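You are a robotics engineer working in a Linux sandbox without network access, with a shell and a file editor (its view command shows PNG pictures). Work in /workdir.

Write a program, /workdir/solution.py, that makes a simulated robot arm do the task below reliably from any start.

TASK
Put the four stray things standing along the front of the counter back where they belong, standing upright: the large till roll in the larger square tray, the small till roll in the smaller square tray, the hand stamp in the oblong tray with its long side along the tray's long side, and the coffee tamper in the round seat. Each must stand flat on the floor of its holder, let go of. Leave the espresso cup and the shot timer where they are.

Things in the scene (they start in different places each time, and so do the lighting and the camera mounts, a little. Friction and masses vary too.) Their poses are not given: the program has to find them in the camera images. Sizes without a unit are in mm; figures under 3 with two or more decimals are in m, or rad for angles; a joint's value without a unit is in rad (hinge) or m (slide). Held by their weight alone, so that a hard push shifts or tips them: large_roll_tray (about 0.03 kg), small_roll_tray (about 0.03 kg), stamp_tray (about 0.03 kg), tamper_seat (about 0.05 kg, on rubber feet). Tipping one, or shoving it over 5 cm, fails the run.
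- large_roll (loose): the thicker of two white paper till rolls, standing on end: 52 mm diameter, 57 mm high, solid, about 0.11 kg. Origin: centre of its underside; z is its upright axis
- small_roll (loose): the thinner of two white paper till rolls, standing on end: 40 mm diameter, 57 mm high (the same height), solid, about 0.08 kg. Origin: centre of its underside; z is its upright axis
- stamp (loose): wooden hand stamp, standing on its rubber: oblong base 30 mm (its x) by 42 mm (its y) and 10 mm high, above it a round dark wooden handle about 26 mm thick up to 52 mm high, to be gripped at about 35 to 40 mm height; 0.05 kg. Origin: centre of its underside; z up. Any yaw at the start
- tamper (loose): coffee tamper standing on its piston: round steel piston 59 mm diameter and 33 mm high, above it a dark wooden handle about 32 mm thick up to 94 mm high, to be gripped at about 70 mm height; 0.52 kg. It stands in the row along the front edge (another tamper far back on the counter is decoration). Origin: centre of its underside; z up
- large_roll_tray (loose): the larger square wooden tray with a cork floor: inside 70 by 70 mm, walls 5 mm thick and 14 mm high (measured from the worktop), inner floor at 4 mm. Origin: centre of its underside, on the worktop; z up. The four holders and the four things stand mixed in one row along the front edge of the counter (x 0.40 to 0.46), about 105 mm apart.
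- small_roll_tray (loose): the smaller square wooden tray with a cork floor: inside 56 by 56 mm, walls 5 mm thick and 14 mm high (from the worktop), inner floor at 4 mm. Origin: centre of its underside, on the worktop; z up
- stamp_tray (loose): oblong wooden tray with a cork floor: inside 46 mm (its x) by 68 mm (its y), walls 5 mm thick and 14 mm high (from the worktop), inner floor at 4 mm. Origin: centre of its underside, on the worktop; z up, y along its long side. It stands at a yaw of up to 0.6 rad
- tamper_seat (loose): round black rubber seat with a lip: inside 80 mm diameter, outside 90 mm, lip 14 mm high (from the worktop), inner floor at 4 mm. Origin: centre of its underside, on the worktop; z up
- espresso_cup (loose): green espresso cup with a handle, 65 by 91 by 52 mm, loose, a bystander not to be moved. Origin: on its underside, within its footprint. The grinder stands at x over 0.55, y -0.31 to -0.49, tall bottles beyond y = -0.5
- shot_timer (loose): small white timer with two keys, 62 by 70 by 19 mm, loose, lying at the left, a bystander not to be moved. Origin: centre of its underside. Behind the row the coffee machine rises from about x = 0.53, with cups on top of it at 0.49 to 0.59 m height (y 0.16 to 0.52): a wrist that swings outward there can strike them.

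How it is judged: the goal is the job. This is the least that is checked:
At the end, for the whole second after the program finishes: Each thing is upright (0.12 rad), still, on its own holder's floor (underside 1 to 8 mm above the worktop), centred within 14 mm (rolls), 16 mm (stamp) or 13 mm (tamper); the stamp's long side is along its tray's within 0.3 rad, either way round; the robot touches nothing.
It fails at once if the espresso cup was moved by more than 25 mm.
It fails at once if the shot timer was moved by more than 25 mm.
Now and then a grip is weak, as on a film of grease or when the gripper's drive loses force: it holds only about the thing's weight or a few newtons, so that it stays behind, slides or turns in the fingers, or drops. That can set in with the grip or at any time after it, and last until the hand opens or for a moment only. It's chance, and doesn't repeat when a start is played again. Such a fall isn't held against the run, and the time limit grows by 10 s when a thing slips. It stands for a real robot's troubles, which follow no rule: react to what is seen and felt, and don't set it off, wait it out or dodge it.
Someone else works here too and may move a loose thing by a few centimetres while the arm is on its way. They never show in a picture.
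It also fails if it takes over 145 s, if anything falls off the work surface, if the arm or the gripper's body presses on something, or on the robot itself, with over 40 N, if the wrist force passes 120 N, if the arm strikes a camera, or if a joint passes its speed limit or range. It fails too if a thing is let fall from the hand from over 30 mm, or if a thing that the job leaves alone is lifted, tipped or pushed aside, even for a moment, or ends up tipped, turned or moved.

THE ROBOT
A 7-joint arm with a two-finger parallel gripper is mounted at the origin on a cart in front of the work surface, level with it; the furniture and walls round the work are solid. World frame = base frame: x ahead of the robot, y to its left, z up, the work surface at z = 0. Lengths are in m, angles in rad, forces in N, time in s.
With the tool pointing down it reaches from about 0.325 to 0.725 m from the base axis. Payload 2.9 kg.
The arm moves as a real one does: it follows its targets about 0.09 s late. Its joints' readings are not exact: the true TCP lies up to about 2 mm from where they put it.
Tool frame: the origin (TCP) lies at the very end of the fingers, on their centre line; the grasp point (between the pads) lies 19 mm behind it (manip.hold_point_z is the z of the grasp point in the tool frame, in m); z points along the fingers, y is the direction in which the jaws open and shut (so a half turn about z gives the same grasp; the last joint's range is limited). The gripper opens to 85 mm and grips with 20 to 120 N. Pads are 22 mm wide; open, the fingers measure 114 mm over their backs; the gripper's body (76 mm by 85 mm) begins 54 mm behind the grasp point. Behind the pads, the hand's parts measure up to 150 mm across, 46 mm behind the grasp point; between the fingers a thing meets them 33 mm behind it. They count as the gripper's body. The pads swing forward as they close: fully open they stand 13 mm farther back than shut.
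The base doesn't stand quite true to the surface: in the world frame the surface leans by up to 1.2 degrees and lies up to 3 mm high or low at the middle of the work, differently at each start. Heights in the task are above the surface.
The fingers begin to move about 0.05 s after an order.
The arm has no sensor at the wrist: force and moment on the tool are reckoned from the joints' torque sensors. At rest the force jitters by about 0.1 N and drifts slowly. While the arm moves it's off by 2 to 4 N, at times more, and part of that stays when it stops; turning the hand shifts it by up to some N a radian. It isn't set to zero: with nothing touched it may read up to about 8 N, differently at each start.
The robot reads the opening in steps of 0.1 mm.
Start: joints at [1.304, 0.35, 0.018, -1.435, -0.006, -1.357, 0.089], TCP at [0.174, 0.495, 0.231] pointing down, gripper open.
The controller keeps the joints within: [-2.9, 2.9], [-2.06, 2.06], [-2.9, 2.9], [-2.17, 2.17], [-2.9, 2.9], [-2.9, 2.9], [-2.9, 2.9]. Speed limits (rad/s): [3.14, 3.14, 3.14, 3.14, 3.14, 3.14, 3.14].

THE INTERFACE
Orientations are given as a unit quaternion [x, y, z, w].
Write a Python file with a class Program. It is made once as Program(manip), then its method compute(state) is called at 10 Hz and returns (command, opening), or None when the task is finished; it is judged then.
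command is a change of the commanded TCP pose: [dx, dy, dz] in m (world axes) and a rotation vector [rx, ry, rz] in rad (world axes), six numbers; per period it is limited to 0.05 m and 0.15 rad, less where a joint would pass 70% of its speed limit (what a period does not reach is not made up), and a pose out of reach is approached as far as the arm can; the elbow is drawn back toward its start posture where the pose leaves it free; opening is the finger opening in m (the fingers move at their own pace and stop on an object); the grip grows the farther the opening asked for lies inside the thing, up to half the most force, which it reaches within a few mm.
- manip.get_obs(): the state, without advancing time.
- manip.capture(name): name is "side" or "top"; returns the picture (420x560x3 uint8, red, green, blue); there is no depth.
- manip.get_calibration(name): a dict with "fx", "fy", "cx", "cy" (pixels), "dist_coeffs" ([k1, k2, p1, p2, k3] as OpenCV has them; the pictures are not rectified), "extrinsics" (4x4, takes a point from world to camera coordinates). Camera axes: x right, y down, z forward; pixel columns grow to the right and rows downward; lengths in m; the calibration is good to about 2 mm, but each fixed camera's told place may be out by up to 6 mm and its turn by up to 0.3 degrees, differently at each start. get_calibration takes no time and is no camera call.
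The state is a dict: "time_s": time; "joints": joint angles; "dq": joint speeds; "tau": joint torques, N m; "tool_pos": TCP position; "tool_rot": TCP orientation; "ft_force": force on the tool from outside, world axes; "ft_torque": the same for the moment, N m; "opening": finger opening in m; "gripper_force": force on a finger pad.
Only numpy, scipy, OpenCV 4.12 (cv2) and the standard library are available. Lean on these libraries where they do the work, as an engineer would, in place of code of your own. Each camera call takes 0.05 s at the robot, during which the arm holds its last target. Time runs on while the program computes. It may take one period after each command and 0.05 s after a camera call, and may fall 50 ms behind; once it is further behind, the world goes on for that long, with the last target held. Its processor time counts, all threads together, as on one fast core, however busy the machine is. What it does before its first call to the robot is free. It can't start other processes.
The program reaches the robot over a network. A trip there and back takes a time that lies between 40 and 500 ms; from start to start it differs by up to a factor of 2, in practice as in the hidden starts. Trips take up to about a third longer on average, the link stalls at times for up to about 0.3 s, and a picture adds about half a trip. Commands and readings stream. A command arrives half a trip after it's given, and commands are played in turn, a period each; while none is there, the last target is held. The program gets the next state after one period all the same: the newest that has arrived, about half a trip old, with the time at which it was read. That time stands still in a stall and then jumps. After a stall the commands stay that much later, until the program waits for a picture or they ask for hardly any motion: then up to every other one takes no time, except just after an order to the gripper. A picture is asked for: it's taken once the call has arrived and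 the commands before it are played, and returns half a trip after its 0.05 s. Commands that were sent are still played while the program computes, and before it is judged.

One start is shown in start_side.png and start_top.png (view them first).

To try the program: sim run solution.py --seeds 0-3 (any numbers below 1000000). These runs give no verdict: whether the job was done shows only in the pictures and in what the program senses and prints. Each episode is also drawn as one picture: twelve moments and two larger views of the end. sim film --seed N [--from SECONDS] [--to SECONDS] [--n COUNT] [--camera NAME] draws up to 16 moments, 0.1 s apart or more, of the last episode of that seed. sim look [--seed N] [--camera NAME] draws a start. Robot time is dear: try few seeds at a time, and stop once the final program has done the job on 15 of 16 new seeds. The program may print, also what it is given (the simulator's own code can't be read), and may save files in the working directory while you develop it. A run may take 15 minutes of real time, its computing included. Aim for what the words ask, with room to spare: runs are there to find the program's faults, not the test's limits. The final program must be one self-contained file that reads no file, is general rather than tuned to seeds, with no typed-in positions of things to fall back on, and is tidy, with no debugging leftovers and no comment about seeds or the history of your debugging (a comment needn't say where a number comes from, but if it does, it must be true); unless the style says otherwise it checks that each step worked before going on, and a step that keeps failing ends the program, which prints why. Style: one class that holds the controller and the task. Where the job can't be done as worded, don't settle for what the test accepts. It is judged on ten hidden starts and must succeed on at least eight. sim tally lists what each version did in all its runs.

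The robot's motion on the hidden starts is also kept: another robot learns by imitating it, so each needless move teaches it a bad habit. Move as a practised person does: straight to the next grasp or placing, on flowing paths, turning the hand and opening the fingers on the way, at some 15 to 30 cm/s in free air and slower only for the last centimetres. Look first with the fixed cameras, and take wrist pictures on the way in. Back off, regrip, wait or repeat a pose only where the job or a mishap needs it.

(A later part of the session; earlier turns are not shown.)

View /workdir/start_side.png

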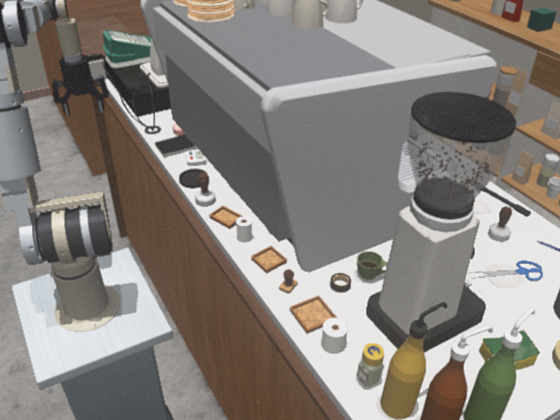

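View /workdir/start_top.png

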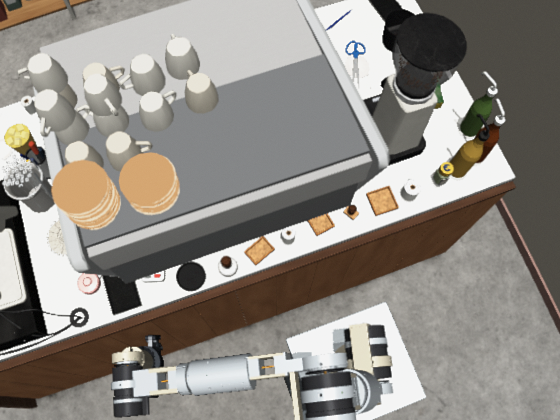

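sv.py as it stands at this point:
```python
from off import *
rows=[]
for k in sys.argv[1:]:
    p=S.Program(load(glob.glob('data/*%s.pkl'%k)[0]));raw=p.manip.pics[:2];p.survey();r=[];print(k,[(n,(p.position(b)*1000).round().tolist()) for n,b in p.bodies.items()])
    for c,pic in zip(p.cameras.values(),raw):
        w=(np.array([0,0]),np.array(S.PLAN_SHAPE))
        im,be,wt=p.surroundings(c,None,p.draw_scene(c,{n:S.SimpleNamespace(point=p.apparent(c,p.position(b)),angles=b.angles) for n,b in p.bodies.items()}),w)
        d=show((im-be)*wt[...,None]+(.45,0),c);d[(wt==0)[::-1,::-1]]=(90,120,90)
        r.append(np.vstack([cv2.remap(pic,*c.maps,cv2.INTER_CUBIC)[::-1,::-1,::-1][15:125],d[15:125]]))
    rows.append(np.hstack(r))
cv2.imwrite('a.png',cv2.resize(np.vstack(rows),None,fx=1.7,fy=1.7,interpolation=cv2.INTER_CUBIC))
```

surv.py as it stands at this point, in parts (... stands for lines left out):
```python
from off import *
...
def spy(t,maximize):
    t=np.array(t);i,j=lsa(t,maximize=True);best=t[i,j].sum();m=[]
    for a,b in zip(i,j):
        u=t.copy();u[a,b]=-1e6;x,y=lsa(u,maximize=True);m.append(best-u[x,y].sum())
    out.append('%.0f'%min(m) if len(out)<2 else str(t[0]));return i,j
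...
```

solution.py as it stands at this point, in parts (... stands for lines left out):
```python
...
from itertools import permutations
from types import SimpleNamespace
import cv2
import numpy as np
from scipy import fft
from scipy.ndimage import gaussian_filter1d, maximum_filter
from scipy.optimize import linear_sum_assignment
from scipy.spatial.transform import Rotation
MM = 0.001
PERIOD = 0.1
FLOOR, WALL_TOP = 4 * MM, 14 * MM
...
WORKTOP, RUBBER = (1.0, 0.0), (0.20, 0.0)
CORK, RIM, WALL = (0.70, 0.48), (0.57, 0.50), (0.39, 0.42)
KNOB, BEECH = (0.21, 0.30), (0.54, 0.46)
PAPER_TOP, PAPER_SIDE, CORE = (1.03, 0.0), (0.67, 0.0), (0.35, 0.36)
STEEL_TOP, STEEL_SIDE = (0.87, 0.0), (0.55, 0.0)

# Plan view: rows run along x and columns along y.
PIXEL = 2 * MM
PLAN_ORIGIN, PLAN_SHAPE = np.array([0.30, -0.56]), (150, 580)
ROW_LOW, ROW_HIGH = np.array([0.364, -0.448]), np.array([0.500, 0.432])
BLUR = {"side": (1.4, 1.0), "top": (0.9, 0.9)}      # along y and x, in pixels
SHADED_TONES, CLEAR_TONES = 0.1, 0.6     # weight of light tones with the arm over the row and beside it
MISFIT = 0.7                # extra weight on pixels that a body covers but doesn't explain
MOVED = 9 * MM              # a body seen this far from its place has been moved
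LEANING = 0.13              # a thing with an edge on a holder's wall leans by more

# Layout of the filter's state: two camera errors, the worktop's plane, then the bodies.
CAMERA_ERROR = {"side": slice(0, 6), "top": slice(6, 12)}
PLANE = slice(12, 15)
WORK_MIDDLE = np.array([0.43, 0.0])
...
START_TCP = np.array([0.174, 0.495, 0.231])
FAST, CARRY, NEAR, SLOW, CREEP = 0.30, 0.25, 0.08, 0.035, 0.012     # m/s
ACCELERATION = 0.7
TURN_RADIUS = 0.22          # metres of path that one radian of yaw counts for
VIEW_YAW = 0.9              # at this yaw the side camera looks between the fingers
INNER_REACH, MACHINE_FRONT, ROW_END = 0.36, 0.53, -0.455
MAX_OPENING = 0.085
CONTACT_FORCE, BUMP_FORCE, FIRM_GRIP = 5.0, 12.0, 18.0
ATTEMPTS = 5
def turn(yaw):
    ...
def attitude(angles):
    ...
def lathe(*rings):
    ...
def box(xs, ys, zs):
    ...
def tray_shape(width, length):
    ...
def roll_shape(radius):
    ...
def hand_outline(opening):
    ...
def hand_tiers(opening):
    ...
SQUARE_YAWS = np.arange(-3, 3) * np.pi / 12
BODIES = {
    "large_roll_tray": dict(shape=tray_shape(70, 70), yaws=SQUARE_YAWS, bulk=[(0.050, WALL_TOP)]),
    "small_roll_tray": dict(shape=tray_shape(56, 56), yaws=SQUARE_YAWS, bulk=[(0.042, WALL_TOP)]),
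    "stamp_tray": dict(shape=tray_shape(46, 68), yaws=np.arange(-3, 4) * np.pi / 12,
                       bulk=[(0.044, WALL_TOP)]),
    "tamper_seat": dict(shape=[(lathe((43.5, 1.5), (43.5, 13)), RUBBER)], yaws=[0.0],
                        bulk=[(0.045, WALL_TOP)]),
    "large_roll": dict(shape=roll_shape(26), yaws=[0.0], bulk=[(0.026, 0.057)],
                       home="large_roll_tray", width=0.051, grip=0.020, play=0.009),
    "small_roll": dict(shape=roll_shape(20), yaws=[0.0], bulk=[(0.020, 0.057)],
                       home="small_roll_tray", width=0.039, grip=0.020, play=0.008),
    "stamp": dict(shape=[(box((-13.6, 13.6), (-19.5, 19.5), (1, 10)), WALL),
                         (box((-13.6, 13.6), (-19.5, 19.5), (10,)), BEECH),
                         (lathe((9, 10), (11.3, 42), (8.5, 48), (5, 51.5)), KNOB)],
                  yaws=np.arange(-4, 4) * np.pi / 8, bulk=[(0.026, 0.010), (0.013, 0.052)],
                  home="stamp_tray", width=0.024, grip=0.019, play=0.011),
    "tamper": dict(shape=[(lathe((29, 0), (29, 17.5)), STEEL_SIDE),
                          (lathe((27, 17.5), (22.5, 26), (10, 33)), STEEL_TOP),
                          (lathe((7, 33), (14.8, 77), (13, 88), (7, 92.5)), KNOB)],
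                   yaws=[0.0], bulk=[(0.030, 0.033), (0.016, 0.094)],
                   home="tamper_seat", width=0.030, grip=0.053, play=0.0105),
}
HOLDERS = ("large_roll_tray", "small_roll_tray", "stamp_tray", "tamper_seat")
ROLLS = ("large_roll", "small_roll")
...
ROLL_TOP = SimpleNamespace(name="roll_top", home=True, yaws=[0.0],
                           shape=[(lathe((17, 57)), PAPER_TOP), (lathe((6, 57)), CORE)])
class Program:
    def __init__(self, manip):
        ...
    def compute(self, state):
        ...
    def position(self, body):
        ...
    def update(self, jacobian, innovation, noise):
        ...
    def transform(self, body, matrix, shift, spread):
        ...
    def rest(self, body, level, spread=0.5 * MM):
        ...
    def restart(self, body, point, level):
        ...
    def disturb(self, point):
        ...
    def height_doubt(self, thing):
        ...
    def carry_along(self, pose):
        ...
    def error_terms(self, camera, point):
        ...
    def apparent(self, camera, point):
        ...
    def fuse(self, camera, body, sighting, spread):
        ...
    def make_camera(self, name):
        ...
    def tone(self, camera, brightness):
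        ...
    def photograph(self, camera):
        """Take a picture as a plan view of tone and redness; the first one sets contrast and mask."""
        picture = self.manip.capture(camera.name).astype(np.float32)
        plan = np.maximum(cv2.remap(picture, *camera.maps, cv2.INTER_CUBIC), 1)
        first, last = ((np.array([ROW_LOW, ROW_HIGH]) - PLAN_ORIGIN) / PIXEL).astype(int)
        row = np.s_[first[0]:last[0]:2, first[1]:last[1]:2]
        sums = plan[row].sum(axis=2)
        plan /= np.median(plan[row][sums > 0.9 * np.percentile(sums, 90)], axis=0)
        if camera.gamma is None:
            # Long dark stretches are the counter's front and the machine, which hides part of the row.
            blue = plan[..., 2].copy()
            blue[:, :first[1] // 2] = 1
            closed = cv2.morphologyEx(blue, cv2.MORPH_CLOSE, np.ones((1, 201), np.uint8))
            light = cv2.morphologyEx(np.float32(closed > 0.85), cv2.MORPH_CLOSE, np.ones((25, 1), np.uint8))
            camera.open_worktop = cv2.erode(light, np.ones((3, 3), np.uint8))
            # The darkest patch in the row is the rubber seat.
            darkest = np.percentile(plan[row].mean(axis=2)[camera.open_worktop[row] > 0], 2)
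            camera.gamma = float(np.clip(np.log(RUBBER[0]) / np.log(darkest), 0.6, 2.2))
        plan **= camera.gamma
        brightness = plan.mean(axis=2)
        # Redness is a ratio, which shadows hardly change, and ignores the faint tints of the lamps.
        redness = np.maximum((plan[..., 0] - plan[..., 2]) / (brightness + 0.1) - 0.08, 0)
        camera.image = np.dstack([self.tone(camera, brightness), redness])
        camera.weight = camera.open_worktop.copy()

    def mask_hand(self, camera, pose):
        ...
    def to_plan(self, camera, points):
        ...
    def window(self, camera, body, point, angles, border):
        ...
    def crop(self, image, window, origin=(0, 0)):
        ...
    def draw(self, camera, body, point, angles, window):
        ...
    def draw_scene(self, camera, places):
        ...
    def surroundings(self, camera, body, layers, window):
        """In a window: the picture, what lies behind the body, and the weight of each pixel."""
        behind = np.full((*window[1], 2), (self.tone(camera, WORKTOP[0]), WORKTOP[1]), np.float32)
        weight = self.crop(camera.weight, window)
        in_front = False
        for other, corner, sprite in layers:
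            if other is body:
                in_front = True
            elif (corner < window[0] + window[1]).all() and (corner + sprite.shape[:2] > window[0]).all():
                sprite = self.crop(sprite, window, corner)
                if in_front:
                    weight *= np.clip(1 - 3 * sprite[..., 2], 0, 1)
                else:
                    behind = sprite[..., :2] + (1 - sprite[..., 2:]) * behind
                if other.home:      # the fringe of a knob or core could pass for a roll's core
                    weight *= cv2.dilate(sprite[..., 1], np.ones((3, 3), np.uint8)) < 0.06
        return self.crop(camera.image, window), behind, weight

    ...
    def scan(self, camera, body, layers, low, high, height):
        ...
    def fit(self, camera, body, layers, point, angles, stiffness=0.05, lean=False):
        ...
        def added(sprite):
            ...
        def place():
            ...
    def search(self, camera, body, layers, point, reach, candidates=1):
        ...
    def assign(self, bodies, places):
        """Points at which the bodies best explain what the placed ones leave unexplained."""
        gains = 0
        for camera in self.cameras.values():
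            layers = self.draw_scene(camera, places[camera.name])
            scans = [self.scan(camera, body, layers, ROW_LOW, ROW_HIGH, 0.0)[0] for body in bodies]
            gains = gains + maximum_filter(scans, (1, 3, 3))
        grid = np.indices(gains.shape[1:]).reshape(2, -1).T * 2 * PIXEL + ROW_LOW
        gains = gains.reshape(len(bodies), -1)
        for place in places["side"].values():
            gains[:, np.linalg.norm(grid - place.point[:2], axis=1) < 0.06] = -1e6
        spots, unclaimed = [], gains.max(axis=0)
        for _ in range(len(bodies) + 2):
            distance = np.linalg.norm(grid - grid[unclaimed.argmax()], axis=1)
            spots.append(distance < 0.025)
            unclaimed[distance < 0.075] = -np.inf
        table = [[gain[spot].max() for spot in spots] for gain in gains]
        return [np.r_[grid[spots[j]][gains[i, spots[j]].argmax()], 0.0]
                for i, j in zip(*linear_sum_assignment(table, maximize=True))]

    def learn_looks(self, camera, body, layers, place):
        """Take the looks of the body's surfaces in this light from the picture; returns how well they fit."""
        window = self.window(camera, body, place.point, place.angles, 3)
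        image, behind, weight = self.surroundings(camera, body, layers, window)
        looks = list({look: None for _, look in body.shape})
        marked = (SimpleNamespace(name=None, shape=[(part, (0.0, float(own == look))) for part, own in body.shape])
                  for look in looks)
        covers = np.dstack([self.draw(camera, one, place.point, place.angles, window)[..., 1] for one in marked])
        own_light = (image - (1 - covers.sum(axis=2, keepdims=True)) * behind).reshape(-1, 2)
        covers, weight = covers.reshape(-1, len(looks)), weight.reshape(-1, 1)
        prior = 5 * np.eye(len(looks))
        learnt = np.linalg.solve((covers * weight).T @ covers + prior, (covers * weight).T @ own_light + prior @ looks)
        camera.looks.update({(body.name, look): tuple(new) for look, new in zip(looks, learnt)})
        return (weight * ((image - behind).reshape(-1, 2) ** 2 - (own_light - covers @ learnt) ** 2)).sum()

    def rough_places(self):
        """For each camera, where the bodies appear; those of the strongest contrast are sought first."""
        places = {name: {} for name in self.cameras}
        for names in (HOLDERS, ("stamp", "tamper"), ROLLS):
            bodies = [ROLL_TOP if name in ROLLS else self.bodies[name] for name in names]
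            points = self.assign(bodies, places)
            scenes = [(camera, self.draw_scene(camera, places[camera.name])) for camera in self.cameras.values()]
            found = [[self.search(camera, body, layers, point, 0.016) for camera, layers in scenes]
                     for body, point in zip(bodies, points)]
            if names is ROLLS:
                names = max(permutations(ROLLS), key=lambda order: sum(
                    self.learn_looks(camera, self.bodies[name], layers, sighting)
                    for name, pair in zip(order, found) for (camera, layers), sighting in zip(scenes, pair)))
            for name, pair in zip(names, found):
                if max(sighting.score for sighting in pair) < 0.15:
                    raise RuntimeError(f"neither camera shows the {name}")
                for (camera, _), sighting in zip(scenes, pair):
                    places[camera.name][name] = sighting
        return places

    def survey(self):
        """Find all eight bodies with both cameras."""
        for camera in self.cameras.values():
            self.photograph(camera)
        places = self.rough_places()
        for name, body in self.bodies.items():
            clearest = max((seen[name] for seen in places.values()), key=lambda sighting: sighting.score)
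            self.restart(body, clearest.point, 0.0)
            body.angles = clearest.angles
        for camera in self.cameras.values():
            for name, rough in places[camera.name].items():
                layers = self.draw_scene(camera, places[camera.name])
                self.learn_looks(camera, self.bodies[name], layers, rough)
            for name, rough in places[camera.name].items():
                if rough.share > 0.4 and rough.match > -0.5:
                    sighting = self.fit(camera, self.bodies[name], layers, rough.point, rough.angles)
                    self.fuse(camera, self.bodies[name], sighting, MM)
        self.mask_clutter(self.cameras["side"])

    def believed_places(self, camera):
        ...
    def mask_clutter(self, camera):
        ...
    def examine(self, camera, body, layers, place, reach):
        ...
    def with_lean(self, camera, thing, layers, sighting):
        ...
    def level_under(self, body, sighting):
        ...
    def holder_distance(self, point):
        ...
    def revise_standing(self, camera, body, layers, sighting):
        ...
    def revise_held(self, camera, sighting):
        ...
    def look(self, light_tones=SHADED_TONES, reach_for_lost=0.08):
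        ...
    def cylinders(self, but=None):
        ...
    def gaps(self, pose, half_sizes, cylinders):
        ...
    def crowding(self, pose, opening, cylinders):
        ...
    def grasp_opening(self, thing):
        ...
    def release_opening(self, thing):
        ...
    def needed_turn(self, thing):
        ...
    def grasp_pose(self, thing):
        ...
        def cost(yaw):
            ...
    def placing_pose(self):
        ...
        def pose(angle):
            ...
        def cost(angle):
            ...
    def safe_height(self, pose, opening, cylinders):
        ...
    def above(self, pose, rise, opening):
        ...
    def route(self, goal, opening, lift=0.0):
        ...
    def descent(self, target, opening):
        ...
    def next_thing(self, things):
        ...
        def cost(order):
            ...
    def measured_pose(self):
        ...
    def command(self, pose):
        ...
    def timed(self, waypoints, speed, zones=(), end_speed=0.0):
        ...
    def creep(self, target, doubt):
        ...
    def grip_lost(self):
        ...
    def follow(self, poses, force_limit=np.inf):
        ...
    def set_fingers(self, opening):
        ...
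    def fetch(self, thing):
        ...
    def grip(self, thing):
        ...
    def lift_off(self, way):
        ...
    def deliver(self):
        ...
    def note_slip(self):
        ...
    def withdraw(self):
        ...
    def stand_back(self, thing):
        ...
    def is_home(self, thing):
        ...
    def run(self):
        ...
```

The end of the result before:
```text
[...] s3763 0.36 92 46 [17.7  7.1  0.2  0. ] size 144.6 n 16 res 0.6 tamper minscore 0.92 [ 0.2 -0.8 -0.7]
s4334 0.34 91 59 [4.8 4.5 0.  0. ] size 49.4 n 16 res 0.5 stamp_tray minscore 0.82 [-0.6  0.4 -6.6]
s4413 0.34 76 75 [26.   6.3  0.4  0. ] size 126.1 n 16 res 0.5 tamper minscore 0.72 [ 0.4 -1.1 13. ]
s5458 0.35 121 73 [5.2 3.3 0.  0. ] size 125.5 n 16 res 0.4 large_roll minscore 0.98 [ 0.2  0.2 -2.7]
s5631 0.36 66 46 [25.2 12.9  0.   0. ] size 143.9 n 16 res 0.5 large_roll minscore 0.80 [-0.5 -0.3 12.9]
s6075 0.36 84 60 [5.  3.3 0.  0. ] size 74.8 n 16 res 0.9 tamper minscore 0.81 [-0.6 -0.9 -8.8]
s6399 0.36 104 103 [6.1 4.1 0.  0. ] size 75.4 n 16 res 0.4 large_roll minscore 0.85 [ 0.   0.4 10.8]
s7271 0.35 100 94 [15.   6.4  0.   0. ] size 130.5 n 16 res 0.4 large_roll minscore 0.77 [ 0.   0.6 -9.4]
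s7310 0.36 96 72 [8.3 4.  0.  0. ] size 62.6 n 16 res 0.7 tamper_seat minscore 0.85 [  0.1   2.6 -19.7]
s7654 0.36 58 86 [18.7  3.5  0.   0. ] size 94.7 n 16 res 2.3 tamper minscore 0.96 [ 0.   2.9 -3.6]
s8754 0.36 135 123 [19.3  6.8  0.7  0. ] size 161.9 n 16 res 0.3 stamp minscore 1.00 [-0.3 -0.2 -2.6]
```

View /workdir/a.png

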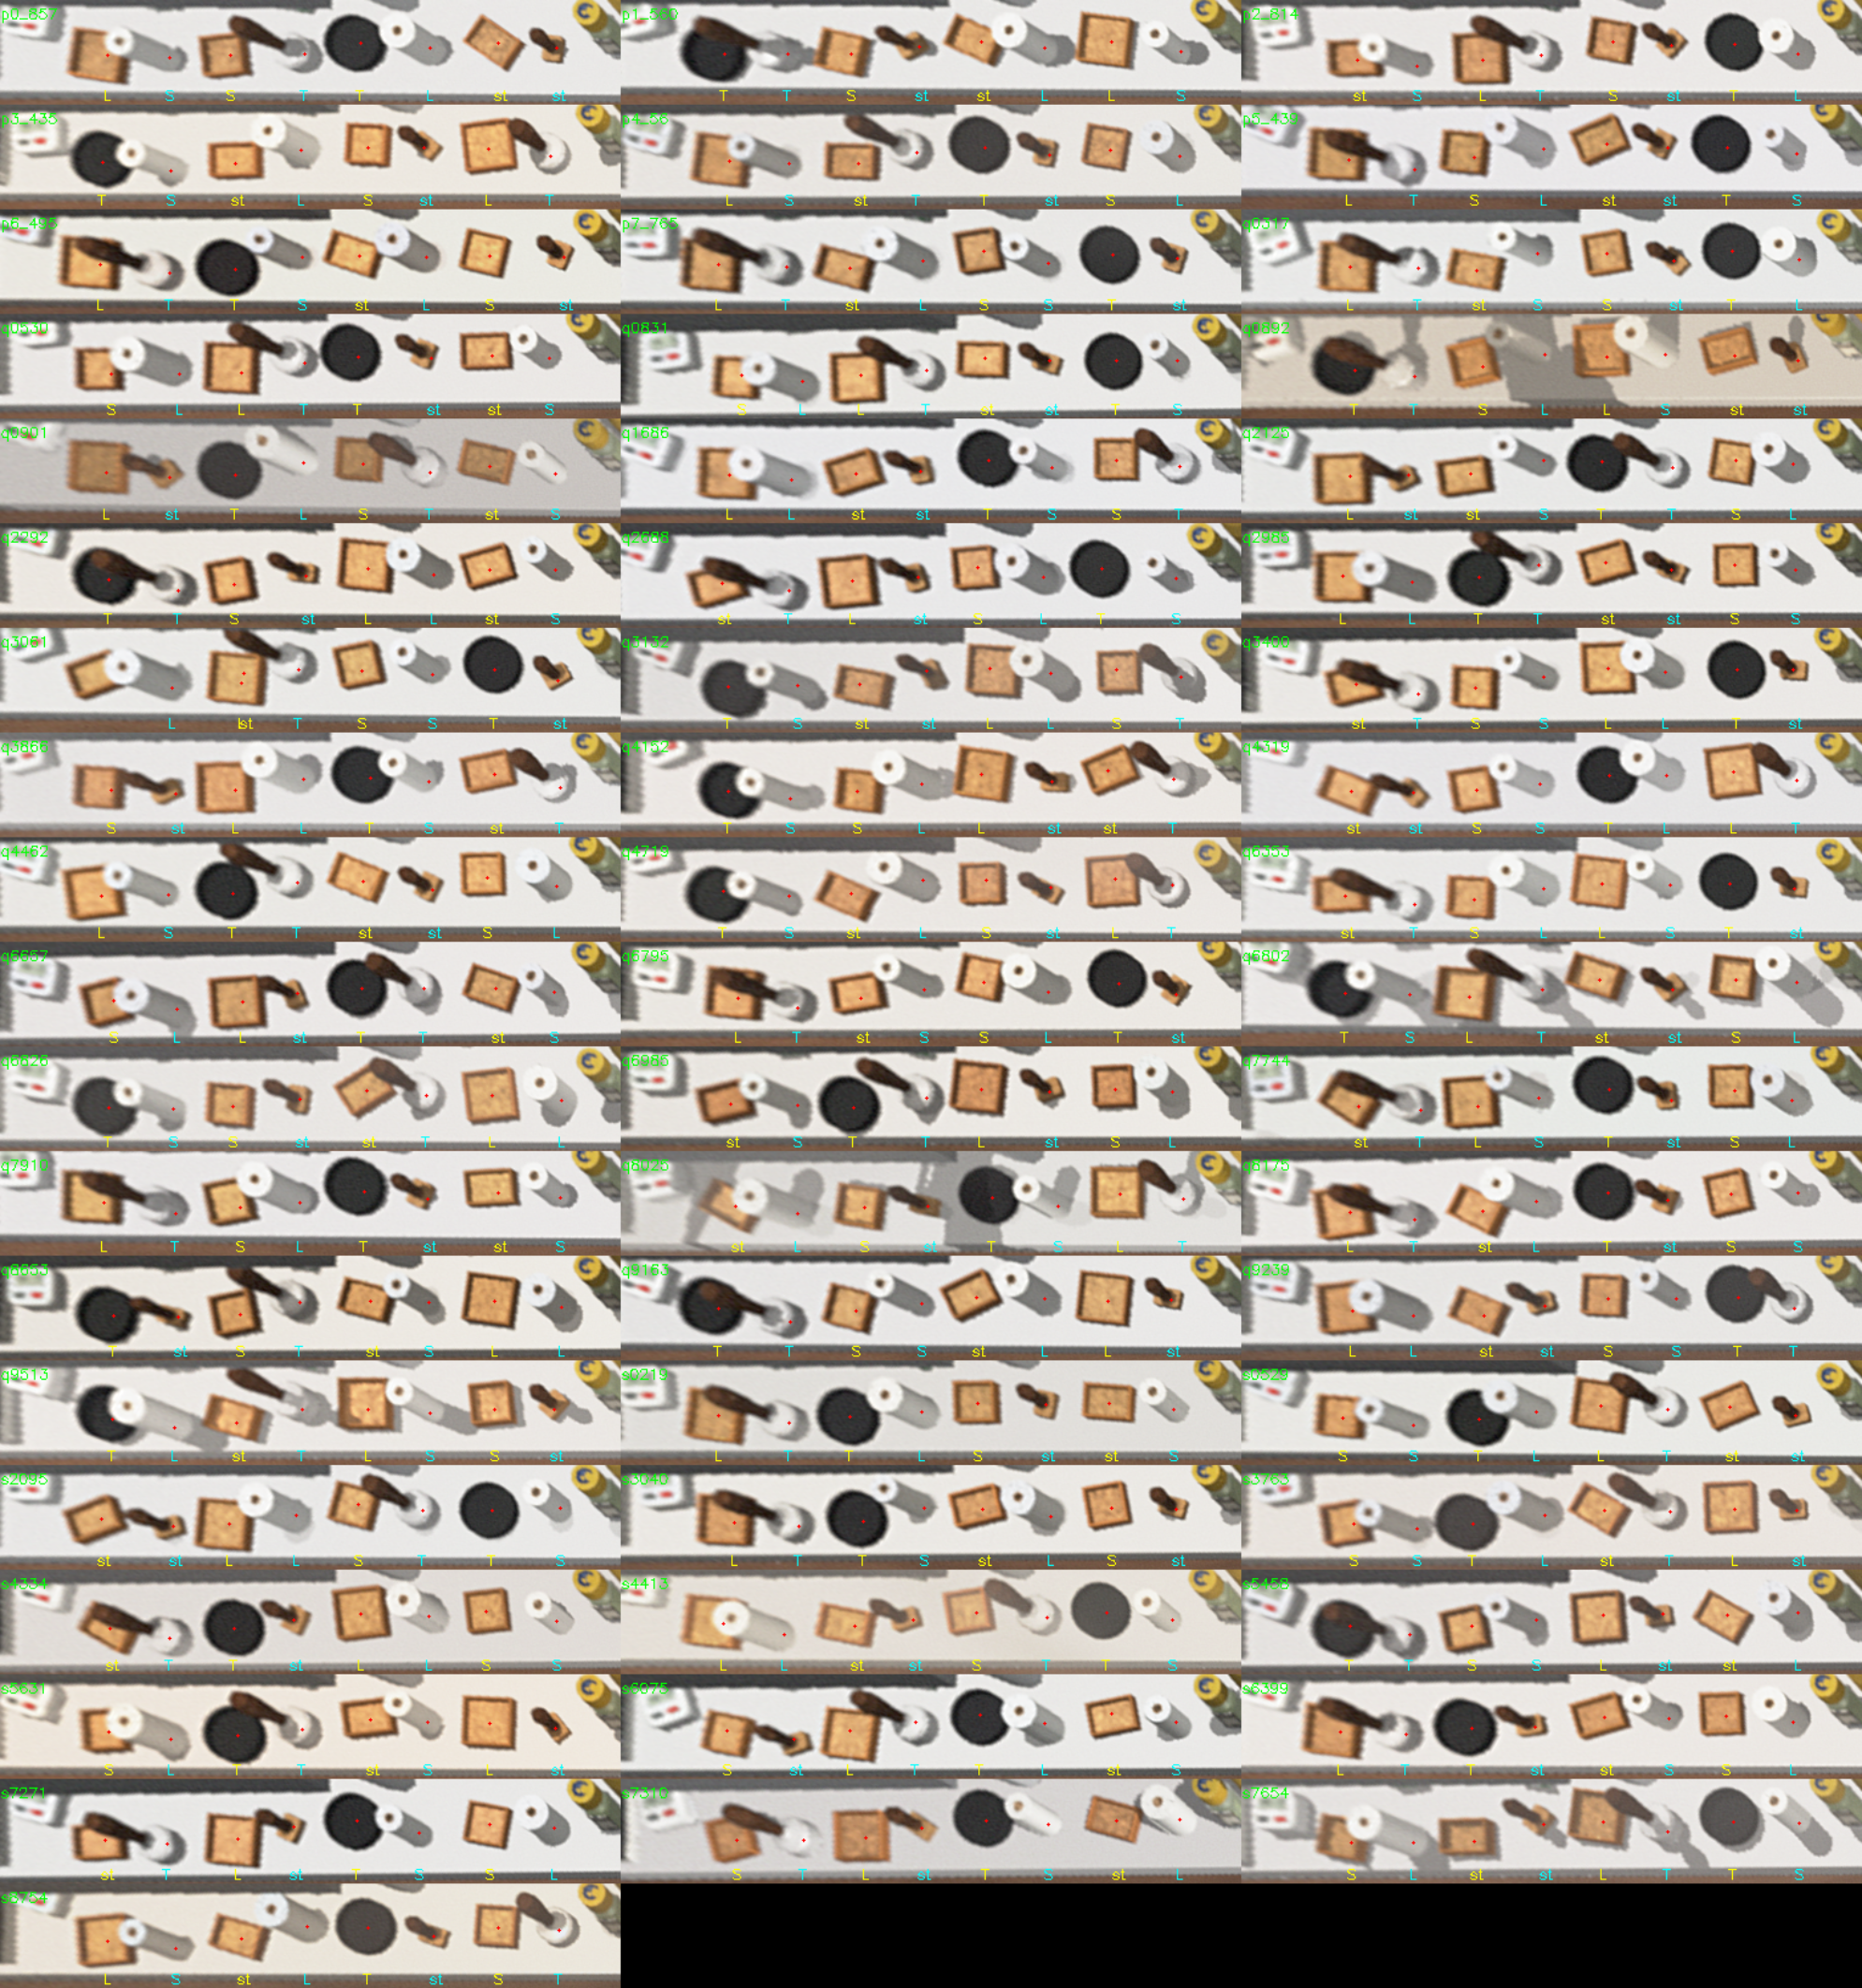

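```bash
cd /workdir; python3 - <<'E'
s=open('solution.py').read()
def rep(a,b):
    global s
    assert s.count(a)==1,a
    s=s.replace(a,b)
rep("camera.image = np.dstack([self.tone(camera, brightness), redness])","camera.image = np.dstack([brightness, redness])")
rep("plan view of tone and redness;","plan view of brightness and redness;")
rep("        return self.crop(camera.image, window), behind, weight","""        image = self.crop(camera.image, window)
        image[..., 0] = self.tone(camera, image[..., 0])
        return image, behind, weight""")
rep('''        gains = gains.reshape(len(bodies), -1)
''','''        best = gains.max(axis=0)
        unclaimed = np.where(best == maximum_filter(best, 13), best, -1e6).ravel()
        gains = gains.reshape(len(bodies), -1)
''')
rep('''            gains[:, np.linalg.norm(grid - place.point[:2], axis=1) < 0.06] = -1e6
        spots, unclaimed = [], gains.max(axis=0)
''','''            unclaimed[np.linalg.norm(grid - place.point[:2], axis=1) < 0.06] = -np.inf
        spots = []
''')
rep("spots.append(distance < 0.025)","spots.append(distance < 0.02)")
a=s.index("        own_light = ");b=s.index("    def rough_places")
s=s[:a]+'''        # The last term is the background, which may lie in shadow.
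        backdrop = (1 - covers.sum(axis=2, keepdims=True)) * behind
        learnt, gain = [], 0.0
        for channel, usual in enumerate(np.transpose([*looks, (1.0, 1.0)])):
            terms = np.dstack([covers, backdrop[..., channel]]).reshape(-1, len(usual))
            seen, empty, w = image[..., channel].ravel(), behind[..., channel].ravel(), weight.ravel()
            values = np.linalg.solve((terms.T * w) @ terms + 5 * np.eye(len(usual)), terms.T @ (w * seen) + 5 * usual)
            gain += w @ ((seen - values[-1] * empty) ** 2 - (seen - terms @ values) ** 2)
            learnt.append(values)
        camera.looks.update({(body.name, look): new for look, new in zip(looks, zip(*learnt))})
        return gain

'''+s[b:]
a=s.index("    def rough_places");b=s.index("    def survey")
s=s[:a]+'''    def set_tones(self, light_tones):
        for camera in self.cameras.values():
            camera.light_tones = light_tones

    def rough_places(self):
        """For each camera, where the bodies appear: first the holders, then the things in front of them."""
        places = {name: {} for name in self.cameras}
        for names in (HOLDERS, ROLLS, ("stamp", "tamper")):
            self.set_tones(ROLL_TONES if names is ROLLS else 1.0)
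            bodies = [ROLL_TOP if names is ROLLS else self.bodies[name] for name in names]
            points = self.assign(bodies, places)
            scenes = [(camera, self.draw_scene(camera, places[camera.name])) for camera in self.cameras.values()]
            found = [[self.search(camera, body, layers, point, 0.016) for camera, layers in scenes]
                     for body, point in zip(bodies, points)]
            if names is ROLLS:
                self.set_tones(1.0)
                scenes = [(camera, self.draw_scene(camera, places[camera.name])) for camera, _ in scenes]
                names = max(permutations(ROLLS), key=lambda order: sum(
                    self.learn_looks(camera, self.bodies[name], layers, sighting)
                    for name, pair in zip(order, found) for (camera, layers), sighting in zip(scenes, pair)))
            for name, pair in zip(names, found):
                if max(sighting.score for sighting in pair) < 0.15:
                    raise RuntimeError(f"neither camera shows the {name}")
                for (camera, _), sighting in zip(scenes, pair):
                    places[camera.name][name] = sighting
        return places

'''+s[b:]
rep("MISFIT = 0.7 ","ROLL_TONES = 0.4\nMISFIT = 0.7 ")
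open('solution.py','w').write(s)
r=open('surv.py').read().replace("if len(out)<2 else","if len(out)!=1 else").replace("rows=[];","S.ROLL_TONES=float(sys.argv[2]);rows=[];");open('surv.py','w').write(r)
E
export OMP_NUM_THREADS=1; python3 surv.py '[pqs]*' .3 > o3 & python3 surv.py '[pqs]*' 1 >o1 & wait; python3 surv.py '[pqs]*' .55 > o5;  paste <(cut -d']' -f1 o3 | cut -d'[' -f2) <(cut -d']' -f1 o1| cut -d'[' -f2) o5
```

```text
14.   1.6  0.   0. 	26.4  5.8  0.   0. 	p0_857 0.32 110 [16.9  2.6  0.   0. ] 124 size 64.5 n 16 res 0.8 tamper minscore 0.94 [-0.1  1.8 11. ]
3.1 1.  0.  0. 	8.5 4.7 0.  0. 	p1_560 0.33 76 [4.2 1.8 0.  0. ] 108 size 66.7 n 16 res 0.9 tamper minscore 0.74 [ 0.2  1.2 14.8]
14.   1.9  0.   0. 	28.1  6.7  0.   0. 	p2_814 0.32 100 [17.3  3.1  0.   0. ] 113 size 123.6 n 16 res 0.3 large_roll_tray minscore 0.94 [-0.4  0.8 -3.4]
6.4 0.9 0.  0. 	29.4  3.   0.   0. 	p3_435 0.32 99 [12.7  1.4  0.   0. ] 125 size 74.3 n 16 res 1.2 small_roll minscore 0.98 [-0.7 -1.9  3. ]
14.4  1.5  0.   0. 	25.2  6.   0.   0. 	p4_56 0.32 93 [16.9  2.6  0.   0. ] 118 size 129.5 n 16 res 0.8 tamper minscore 0.81 [ 0.  -0.8  0.9]
0.7 0.7 0.  0. 	4.6 3.8 0.  0. 	p5_439 0.31 91 [1.7 1.5 0.  0. ] 119 size 84.0 n 16 res 0.5 tamper_seat minscore 0.90 [0.5 0.5 0.5]
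 1.7  0.8  0.  -0. 	6.  4.8 0.  0. 	p6_495 0.31 109 [2.7 1.7 0.  0. ] 99 size 138.4 n 16 res 0.5 large_roll_tray minscore 0.69 [ 0.1 -0.4 20.5]
1.2 1.  0.  0. 	5.9 5.6 0.  0. 	p7_765 0.31 116 [2.4 2.1 0.  0. ] 121 size 149.4 n 16 res 0.5 small_roll minscore 0.91 [-0.1  0.1 15.9]
1.6 0.7 0.  0. 	5.7 4.1 0.  0. 	q0317 0.31 112 [2.6 1.5 0.  0. ] 100 size 73.6 n 16 res 0.4 small_roll minscore 0.62 [-0.5 -0.7  3. ]
'77', '	9.3 1.  0.  0. 	data/q0530.pkl neither camera shows the small_roll ['77', '[ 4.8  0.   0.  -0.2]']
11.3  0.6  0.   0. 	18.1  4.1  0.   0. 	q0831 0.33 81 [12.6  1.5  0.   0. ] 102 size 84.3 n 16 res 0.5 large_roll minscore 0.53 [ -0.   -0.8 -12.9]
2.  0.7 0.6 0. 	2.5 0.8 0.  0. 	q0892 0.35 81 [1.1 0.7 0.  0. ] 50 size 47.7 n 16 res 4.6 small_roll minscore 0.46 [ 0.7  2.4 -5.7]
 1.2  0.9  0.  -0. 	 3.3  3.3  0.  -0. 	q0901 0.34 113 [ 1.7  1.5  0.  -0. ] 98 size 20.6 n 16 res 0.8 tamper_seat minscore 0.95 [-0.2  0.3 16. ]
15.9  2.2  0.   0. 	29.4 12.1  0.   0. 	q1686 0.33 102 [18.8  4.9  0.   0. ] 100 size 162.7 n 16 res 0.6 small_roll minscore 0.79 [-0.6 -0.4 11.5]
1.7 0.5 0.  0. 	7.1 4.7 0.  0. 	q2125 0.32 112 [3.  1.5 0.  0. ] 116 size 159.5 n 16 res 0.7 stamp minscore 0.80 [-0.   0.5  6.8]
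4.3 0.5 0.  0. 	11.2  4.6  0.   0. 	q2292 0.33 133 [5.6 1.5 0.  0. ] 92 size 107.6 n 16 res 0.3 tamper_seat minscore 0.62 [-0.2  0.2 -0.3]
1.5 0.7 0.  0. 	6.4 4.3 0.  0. 	q2688 0.32 103 [2.7 1.6 0.  0. ] 88 size 143.2 n 16 res 0.5 small_roll minscore 0.67 [-0.2  0.9 10.8]
13.   0.2  0.   0. 	22.6  2.7  0.   0. 	q2985 0.32 89 [15.   0.9  0.   0. ] 104 size 114.2 n 16 res 0.4 large_roll minscore 0.66 [-0.8 -0.7  2.8]
11.4  0.5 -0.  -0. 	20.6  3.5 -0.  -0. 	q3061 0.33 64 [13.1  1.2 -0.  -0. ] 138 size 61.2 n 16 res 0.7 large_roll minscore 0.74 [-0.3 -3.2 10.9]
5.6 2.  0.  0. 	13.7  9.1  0.   0. 	q3132 0.33 72 [6.2 5.2 0.  0. ] 53 size 17.6 n 15 res 0.8 tamper minscore 0.80 [-1.2  0.1 10.3]
9.5 0.7 0.  0. 	18.5  4.9  0.   0. 	q3400 0.33 86 [11.1  1.7  0.   0. ] 80 size 65.1 n 16 res 0.4 large_roll minscore 0.49 [-0.4 -0.3 -9.7]
3.1 0.8 0.  0. 	15.6  2.9  0.   0. 	q3866 0.31 95 [6.5 1.3 0.  0. ] 129 size 97.1 n 16 res 0.7 tamper_seat minscore 0.86 [0.6 1.1 3.7]
6.9 2.2 0.  0. 	37.2  4.5  0.   0. 	q4152 0.32 61 [15.2  2.7  0.   0. ] 111 size 68.4 n 15 res 0.4 tamper_seat minscore 0.93 [-0.9  0.4 -5.8]
3.2 1.5 0.  0. 	18.2  6.4  0.9  0. 	q4319 0.33 114 [7.3 2.7 0.9 0. ] 122 size 19.4 n 16 res 0.9 large_roll minscore 0.77 [-0.3  1.7  1.8]
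10.9  0.9  0.   0. 	23.   4.9  0.   0. 	q4462 0.33 100 [13.7  1.8  0.   0. ] 133 size 96.1 n 16 res 0.7 small_roll minscore 0.86 [ 0.1 -1.   5.7]
4.9 0.2 0.  0. 	27.  1.  0.  0.	q4719 0.33 85 [11.   0.4  0.   0. ] 69 size 72.8 n 15 res 0.5 small_roll minscore 0.72 [-0.  -2.  10.9]
1.3 1.  0.  0. 	5.2 5.1 0.  0. 	q6353 0.33 105 [2.2 2.  0.  0. ] 102 size 59.1 n 16 res 0.3 tamper minscore 0.79 [-0.3 -0.6  8.9]
9.4 0.9 0.  0. 	17.7  5.   0.   0. 	q6657 0.34 117 [11.4  1.9  0.   0. ] 106 size 64.2 n 16 res 0.7 large_roll minscore 0.82 [ 0.2 -1.1 -9. ]
1.1 0.9 0.  0. 	5.3 3.8 0.  0. 	q6795 0.33 99 [2.  1.6 0.  0. ] 100 size 148.6 n 16 res 0.4 tamper minscore 0.79 [-0.3  1.5 -8.1]
6.6 1.  0.  0. 	31.9  4.2  0.   0. 	q6802 0.36 91 [13.4  1.8  0.   0. ] 110 size 56.9 n 16 res 0.6 tamper minscore 0.85 [-0.3 -1.1 16. ]
6.2 1.8 0.  0. 	28.3  6.4  0.   0. 	q6826 0.34 100 [12.2  2.9  0.   0. ] 108 size 87.6 n 16 res 1.0 large_roll minscore 0.89 [-0.3 -1.2  8.5]
6.3 1.6 0.  0. 	15.5  6.4  0.   0. 	q6985 0.34 114 [8.4 2.7 0.  0. ] 137 size 104.3 n 16 res 1.0 tamper minscore 0.99 [-0.1 -1.  -3. ]
4.8 1.2 0.  0. 	12.   4.2  0.   0. 	q7744 0.34 86 [6.5 2.  0.  0. ] 122 size 95.4 n 16 res 0.5 small_roll minscore 0.81 [  0.4   2.5 -12.6]
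2.  0.8 0.  0. 	5.4 4.2 0.  0. 	q7910 0.34 96 [2.7 1.6 0.  0. ] 112 size 4.7 n 15 res 1.7 large_roll minscore 0.70 [0.3 2.7 8.1]
12.2  1.4  0.   0. 	18.7  7.9  0.   0. 	q8025 0.35 62 [13.4  3.   0.   0. ] 88 size 41.2 n 16 res 0.8 stamp minscore 0.53 [-0.2  1.4  7. ]
1.2 1.1 0.  0. 	5.1 4.8 0.  0. 	q8175 0.34 128 [2.1 2.  0.  0. ] 103 size 82.3 n 16 res 0.8 tamper minscore 0.81 [  0.1   2.7 -12.8]
2.9 1.4 0.  0. 	9.5 6.4 0.  0. 	q8653 0.34 106 [4.4 2.6 0.  0. ] 124 size 134.5 n 16 res 0.8 tamper minscore 0.80 [ 0.1 -1.1 -5.3]
0.9 0.5 0.  0. 	5.3 4.5 0.  0. 	q9163 0.33 94 [2.  1.5 0.  0. ] 108 size 99.2 n 16 res 0.4 small_roll minscore 0.66 [-0.   0.7 12. ]
13.4  1.1  0.   0. 	21.8  5.5  0.   0. 	q9239 0.33 108 [15.2  2.1  0.   0. ] 112 size 286.8 n 16 res 0.6 tamper_seat minscore 0.76 [-0.   1.  -4.1]
10.   3.9  0.   0. 	47.8 10.7  0.   0. 	q9513 0.34 98 [20.2  5.4  0.   0. ] 113 size 135.0 n 16 res 0.4 large_roll_tray minscore 0.87 [-0.3  0.3 -1.5]
1.6 0.7 0.  0. 	6.2 3.1 0.  0. 	s0219 0.34 111 [2.7 1.3 0.  0. ] 98 size 96.6 n 16 res 0.5 small_roll minscore 0.92 [-0.5  0.1 13.5]
6.  4.6 0.  0. 	22.9 15.8  0.   0. 	s0529 0.34 85 [9.6 8.2 0.  0. ] 81 size 49.1 n 16 res 0.5 tamper minscore 0.89 [-0.6 -1.4 15.1]
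 4.1  1.2  0.  -0. 	12.4  5.7  0.   0. 	s2095 0.32 105 [6.  2.3 0.  0. ] 129 size 28.5 n 16 res 0.6 large_roll minscore 0.98 [-0.1 -0.6  6.5]
1.6 0.5 0.  0. 	 6.3  4.   0.  -0. 	s3040 0.32 101 [2.7 1.3 0.  0. ] 99 size 102.4 n 16 res 0.3 large_roll minscore 0.59 [  0.3  -0.4 -10.2]
8.  1.9 0.  0. 	17.7  7.1  0.   0. 	s3763 0.34 92 [10.1  3.2  0.   0. ] 114 size 144.3 n 16 res 0.6 tamper minscore 0.92 [ 0.2 -0.8 -0.7]
1.5 1.1 0.  0. 	4.8 4.5 0.  0. 	s4334 0.33 91 [2.3 1.9 0.  0. ] 59 size 43.8 n 16 res 0.4 stamp_tray minscore 0.82 [-0.6  0.4 -6.7]
12.7  1.9  0.   0. 	26.   6.3  0.   0. 	s4413 0.33 76 [15.5  3.   0.   0. ] 101 size 217.7 n 15 res 0.5 tamper minscore 0.72 [ 0.3  0.1 12.6]
1.  0.5 0.  0. 	5.2 3.3 0.  0. 	s5458 0.33 121 [2.  1.2 0.  0. ] 76 size 120.4 n 16 res 0.4 large_roll minscore 0.98 [ 0.1  0.4 -2.7]
13.1  4.9  0.   0. 	25.2 12.9  0.   0. 	s5631 0.33 66 [15.7  6.7  0.   0. ] 111 size 113.5 n 16 res 0.7 large_roll minscore 0.80 [-0.5 -0.4 13.1]
0.8 0.3 0.  0. 	5.  3.3 0.  0. 	s6075 0.34 84 [1.9 1.1 0.  0. ] 63 size 150.0 n 16 res 0.9 tamper minscore 0.81 [-0.6 -1.2 -8.8]
1.7 0.8 0.  0. 	6.1 4.1 0.  0. 	s6399 0.35 104 [2.7 1.6 0.  0. ] 103 size 86.7 n 16 res 0.4 large_roll minscore 0.81 [ 0.   0.4 10.9]
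3.1 1.5 0.  0. 	15.   6.4  0.   0. 	s7271 0.34 100 [6.3 2.7 0.  0. ] 94 size 142.0 n 16 res 0.4 large_roll minscore 0.77 [ 0.   0.7 -9.4]
1.8 0.7 0.  0. 	8.3 4.  0.  0. 	s7310 0.35 96 [3.5 1.5 0.  0. ] 72 size 101.7 n 16 res 0.6 tamper_seat minscore 0.85 [  0.1   2.6 -19.7]
9.2 0.9 0.  0. 	18.7  3.5  0.   0. 	s7654 0.36 58 [11.1  1.5  0.   0. ] 112 size 5.6 n 16 res 2.3 tamper minscore 0.96 [-0.   3.7 -3.8]
9.2 1.9 0.  0. 	19.3  6.8  0.   0. 	s8754 0.34 135 [11.6  3.1  0.   0. ] 123 size 160.8 n 16 res 0.3 stamp minscore 1.00 [-0.3 -0.3 -2.6]
```

```bash
cd /workdir; python3 - <<'E'
s=open('solution.py').read()
def rep(a,b):
    global s
    assert s.count(a)==1,a
    s=s.replace(a,b)
rep("ROLL_TONES = 0.4\n","")
rep('''    def set_tones(self, light_tones):
        for camera in self.cameras.values():
            camera.light_tones = light_tones

''','')
rep("            self.set_tones(ROLL_TONES if names is ROLLS else 1.0)\n","")
rep('''                self.set_tones(1.0)
                scenes = [(camera, self.draw_scene(camera, places[camera.name])) for camera, _ in scenes]
''','')
open('solution.py','w').write(s)
r=open('sv.py').read().replace("(.45,0)","(.6,0)");open('sv.py','w').write(r)
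E
python3 surv.py '[pqs]*' 1 | grep -e 0530 -e 4719 -e 0892 -e 7910 -e 7654 -e 3132; python3 sv.py 0530 4719 0892 7910 7654 >/dev/null
```

View /workdir/a.png

```text
q0530 0.34 77 [9.3 1.  0.  0. ] 90 size 34.7 n 15 res 0.9 large_roll minscore 0.74 [  0.8   1.9 -18.8]
q0892 0.35 81 [2.5 0.8 0.  0. ] 50 size 46.0 n 16 res 4.4 small_roll minscore 0.58 [ 0.7  2.4 -5.7]
q3132 0.33 72 [13.7  9.1  0.   0. ] 53 size 7.5 n 14 res 0.7 tamper minscore 0.80 [-1.2  0.4 10.8]
q4719 0.31 85 [27.  1.  0.  0.] 69 size 62.6 n 14 res 0.3 small_roll_tray minscore 0.83 [-0.1 -0.7 10.4]
q7910 0.35 96 [5.4 4.2 0.  0. ] 112 size 78.6 n 15 res 1.2 tamper minscore 0.70 [ 0.4  3.7 10. ]
s7654 0.32 58 [18.7  3.5  0.   0. ] 112 size 113.4 n 16 res 2.3 tamper minscore 0.96 [ 0.   2.8 -3.5]
```

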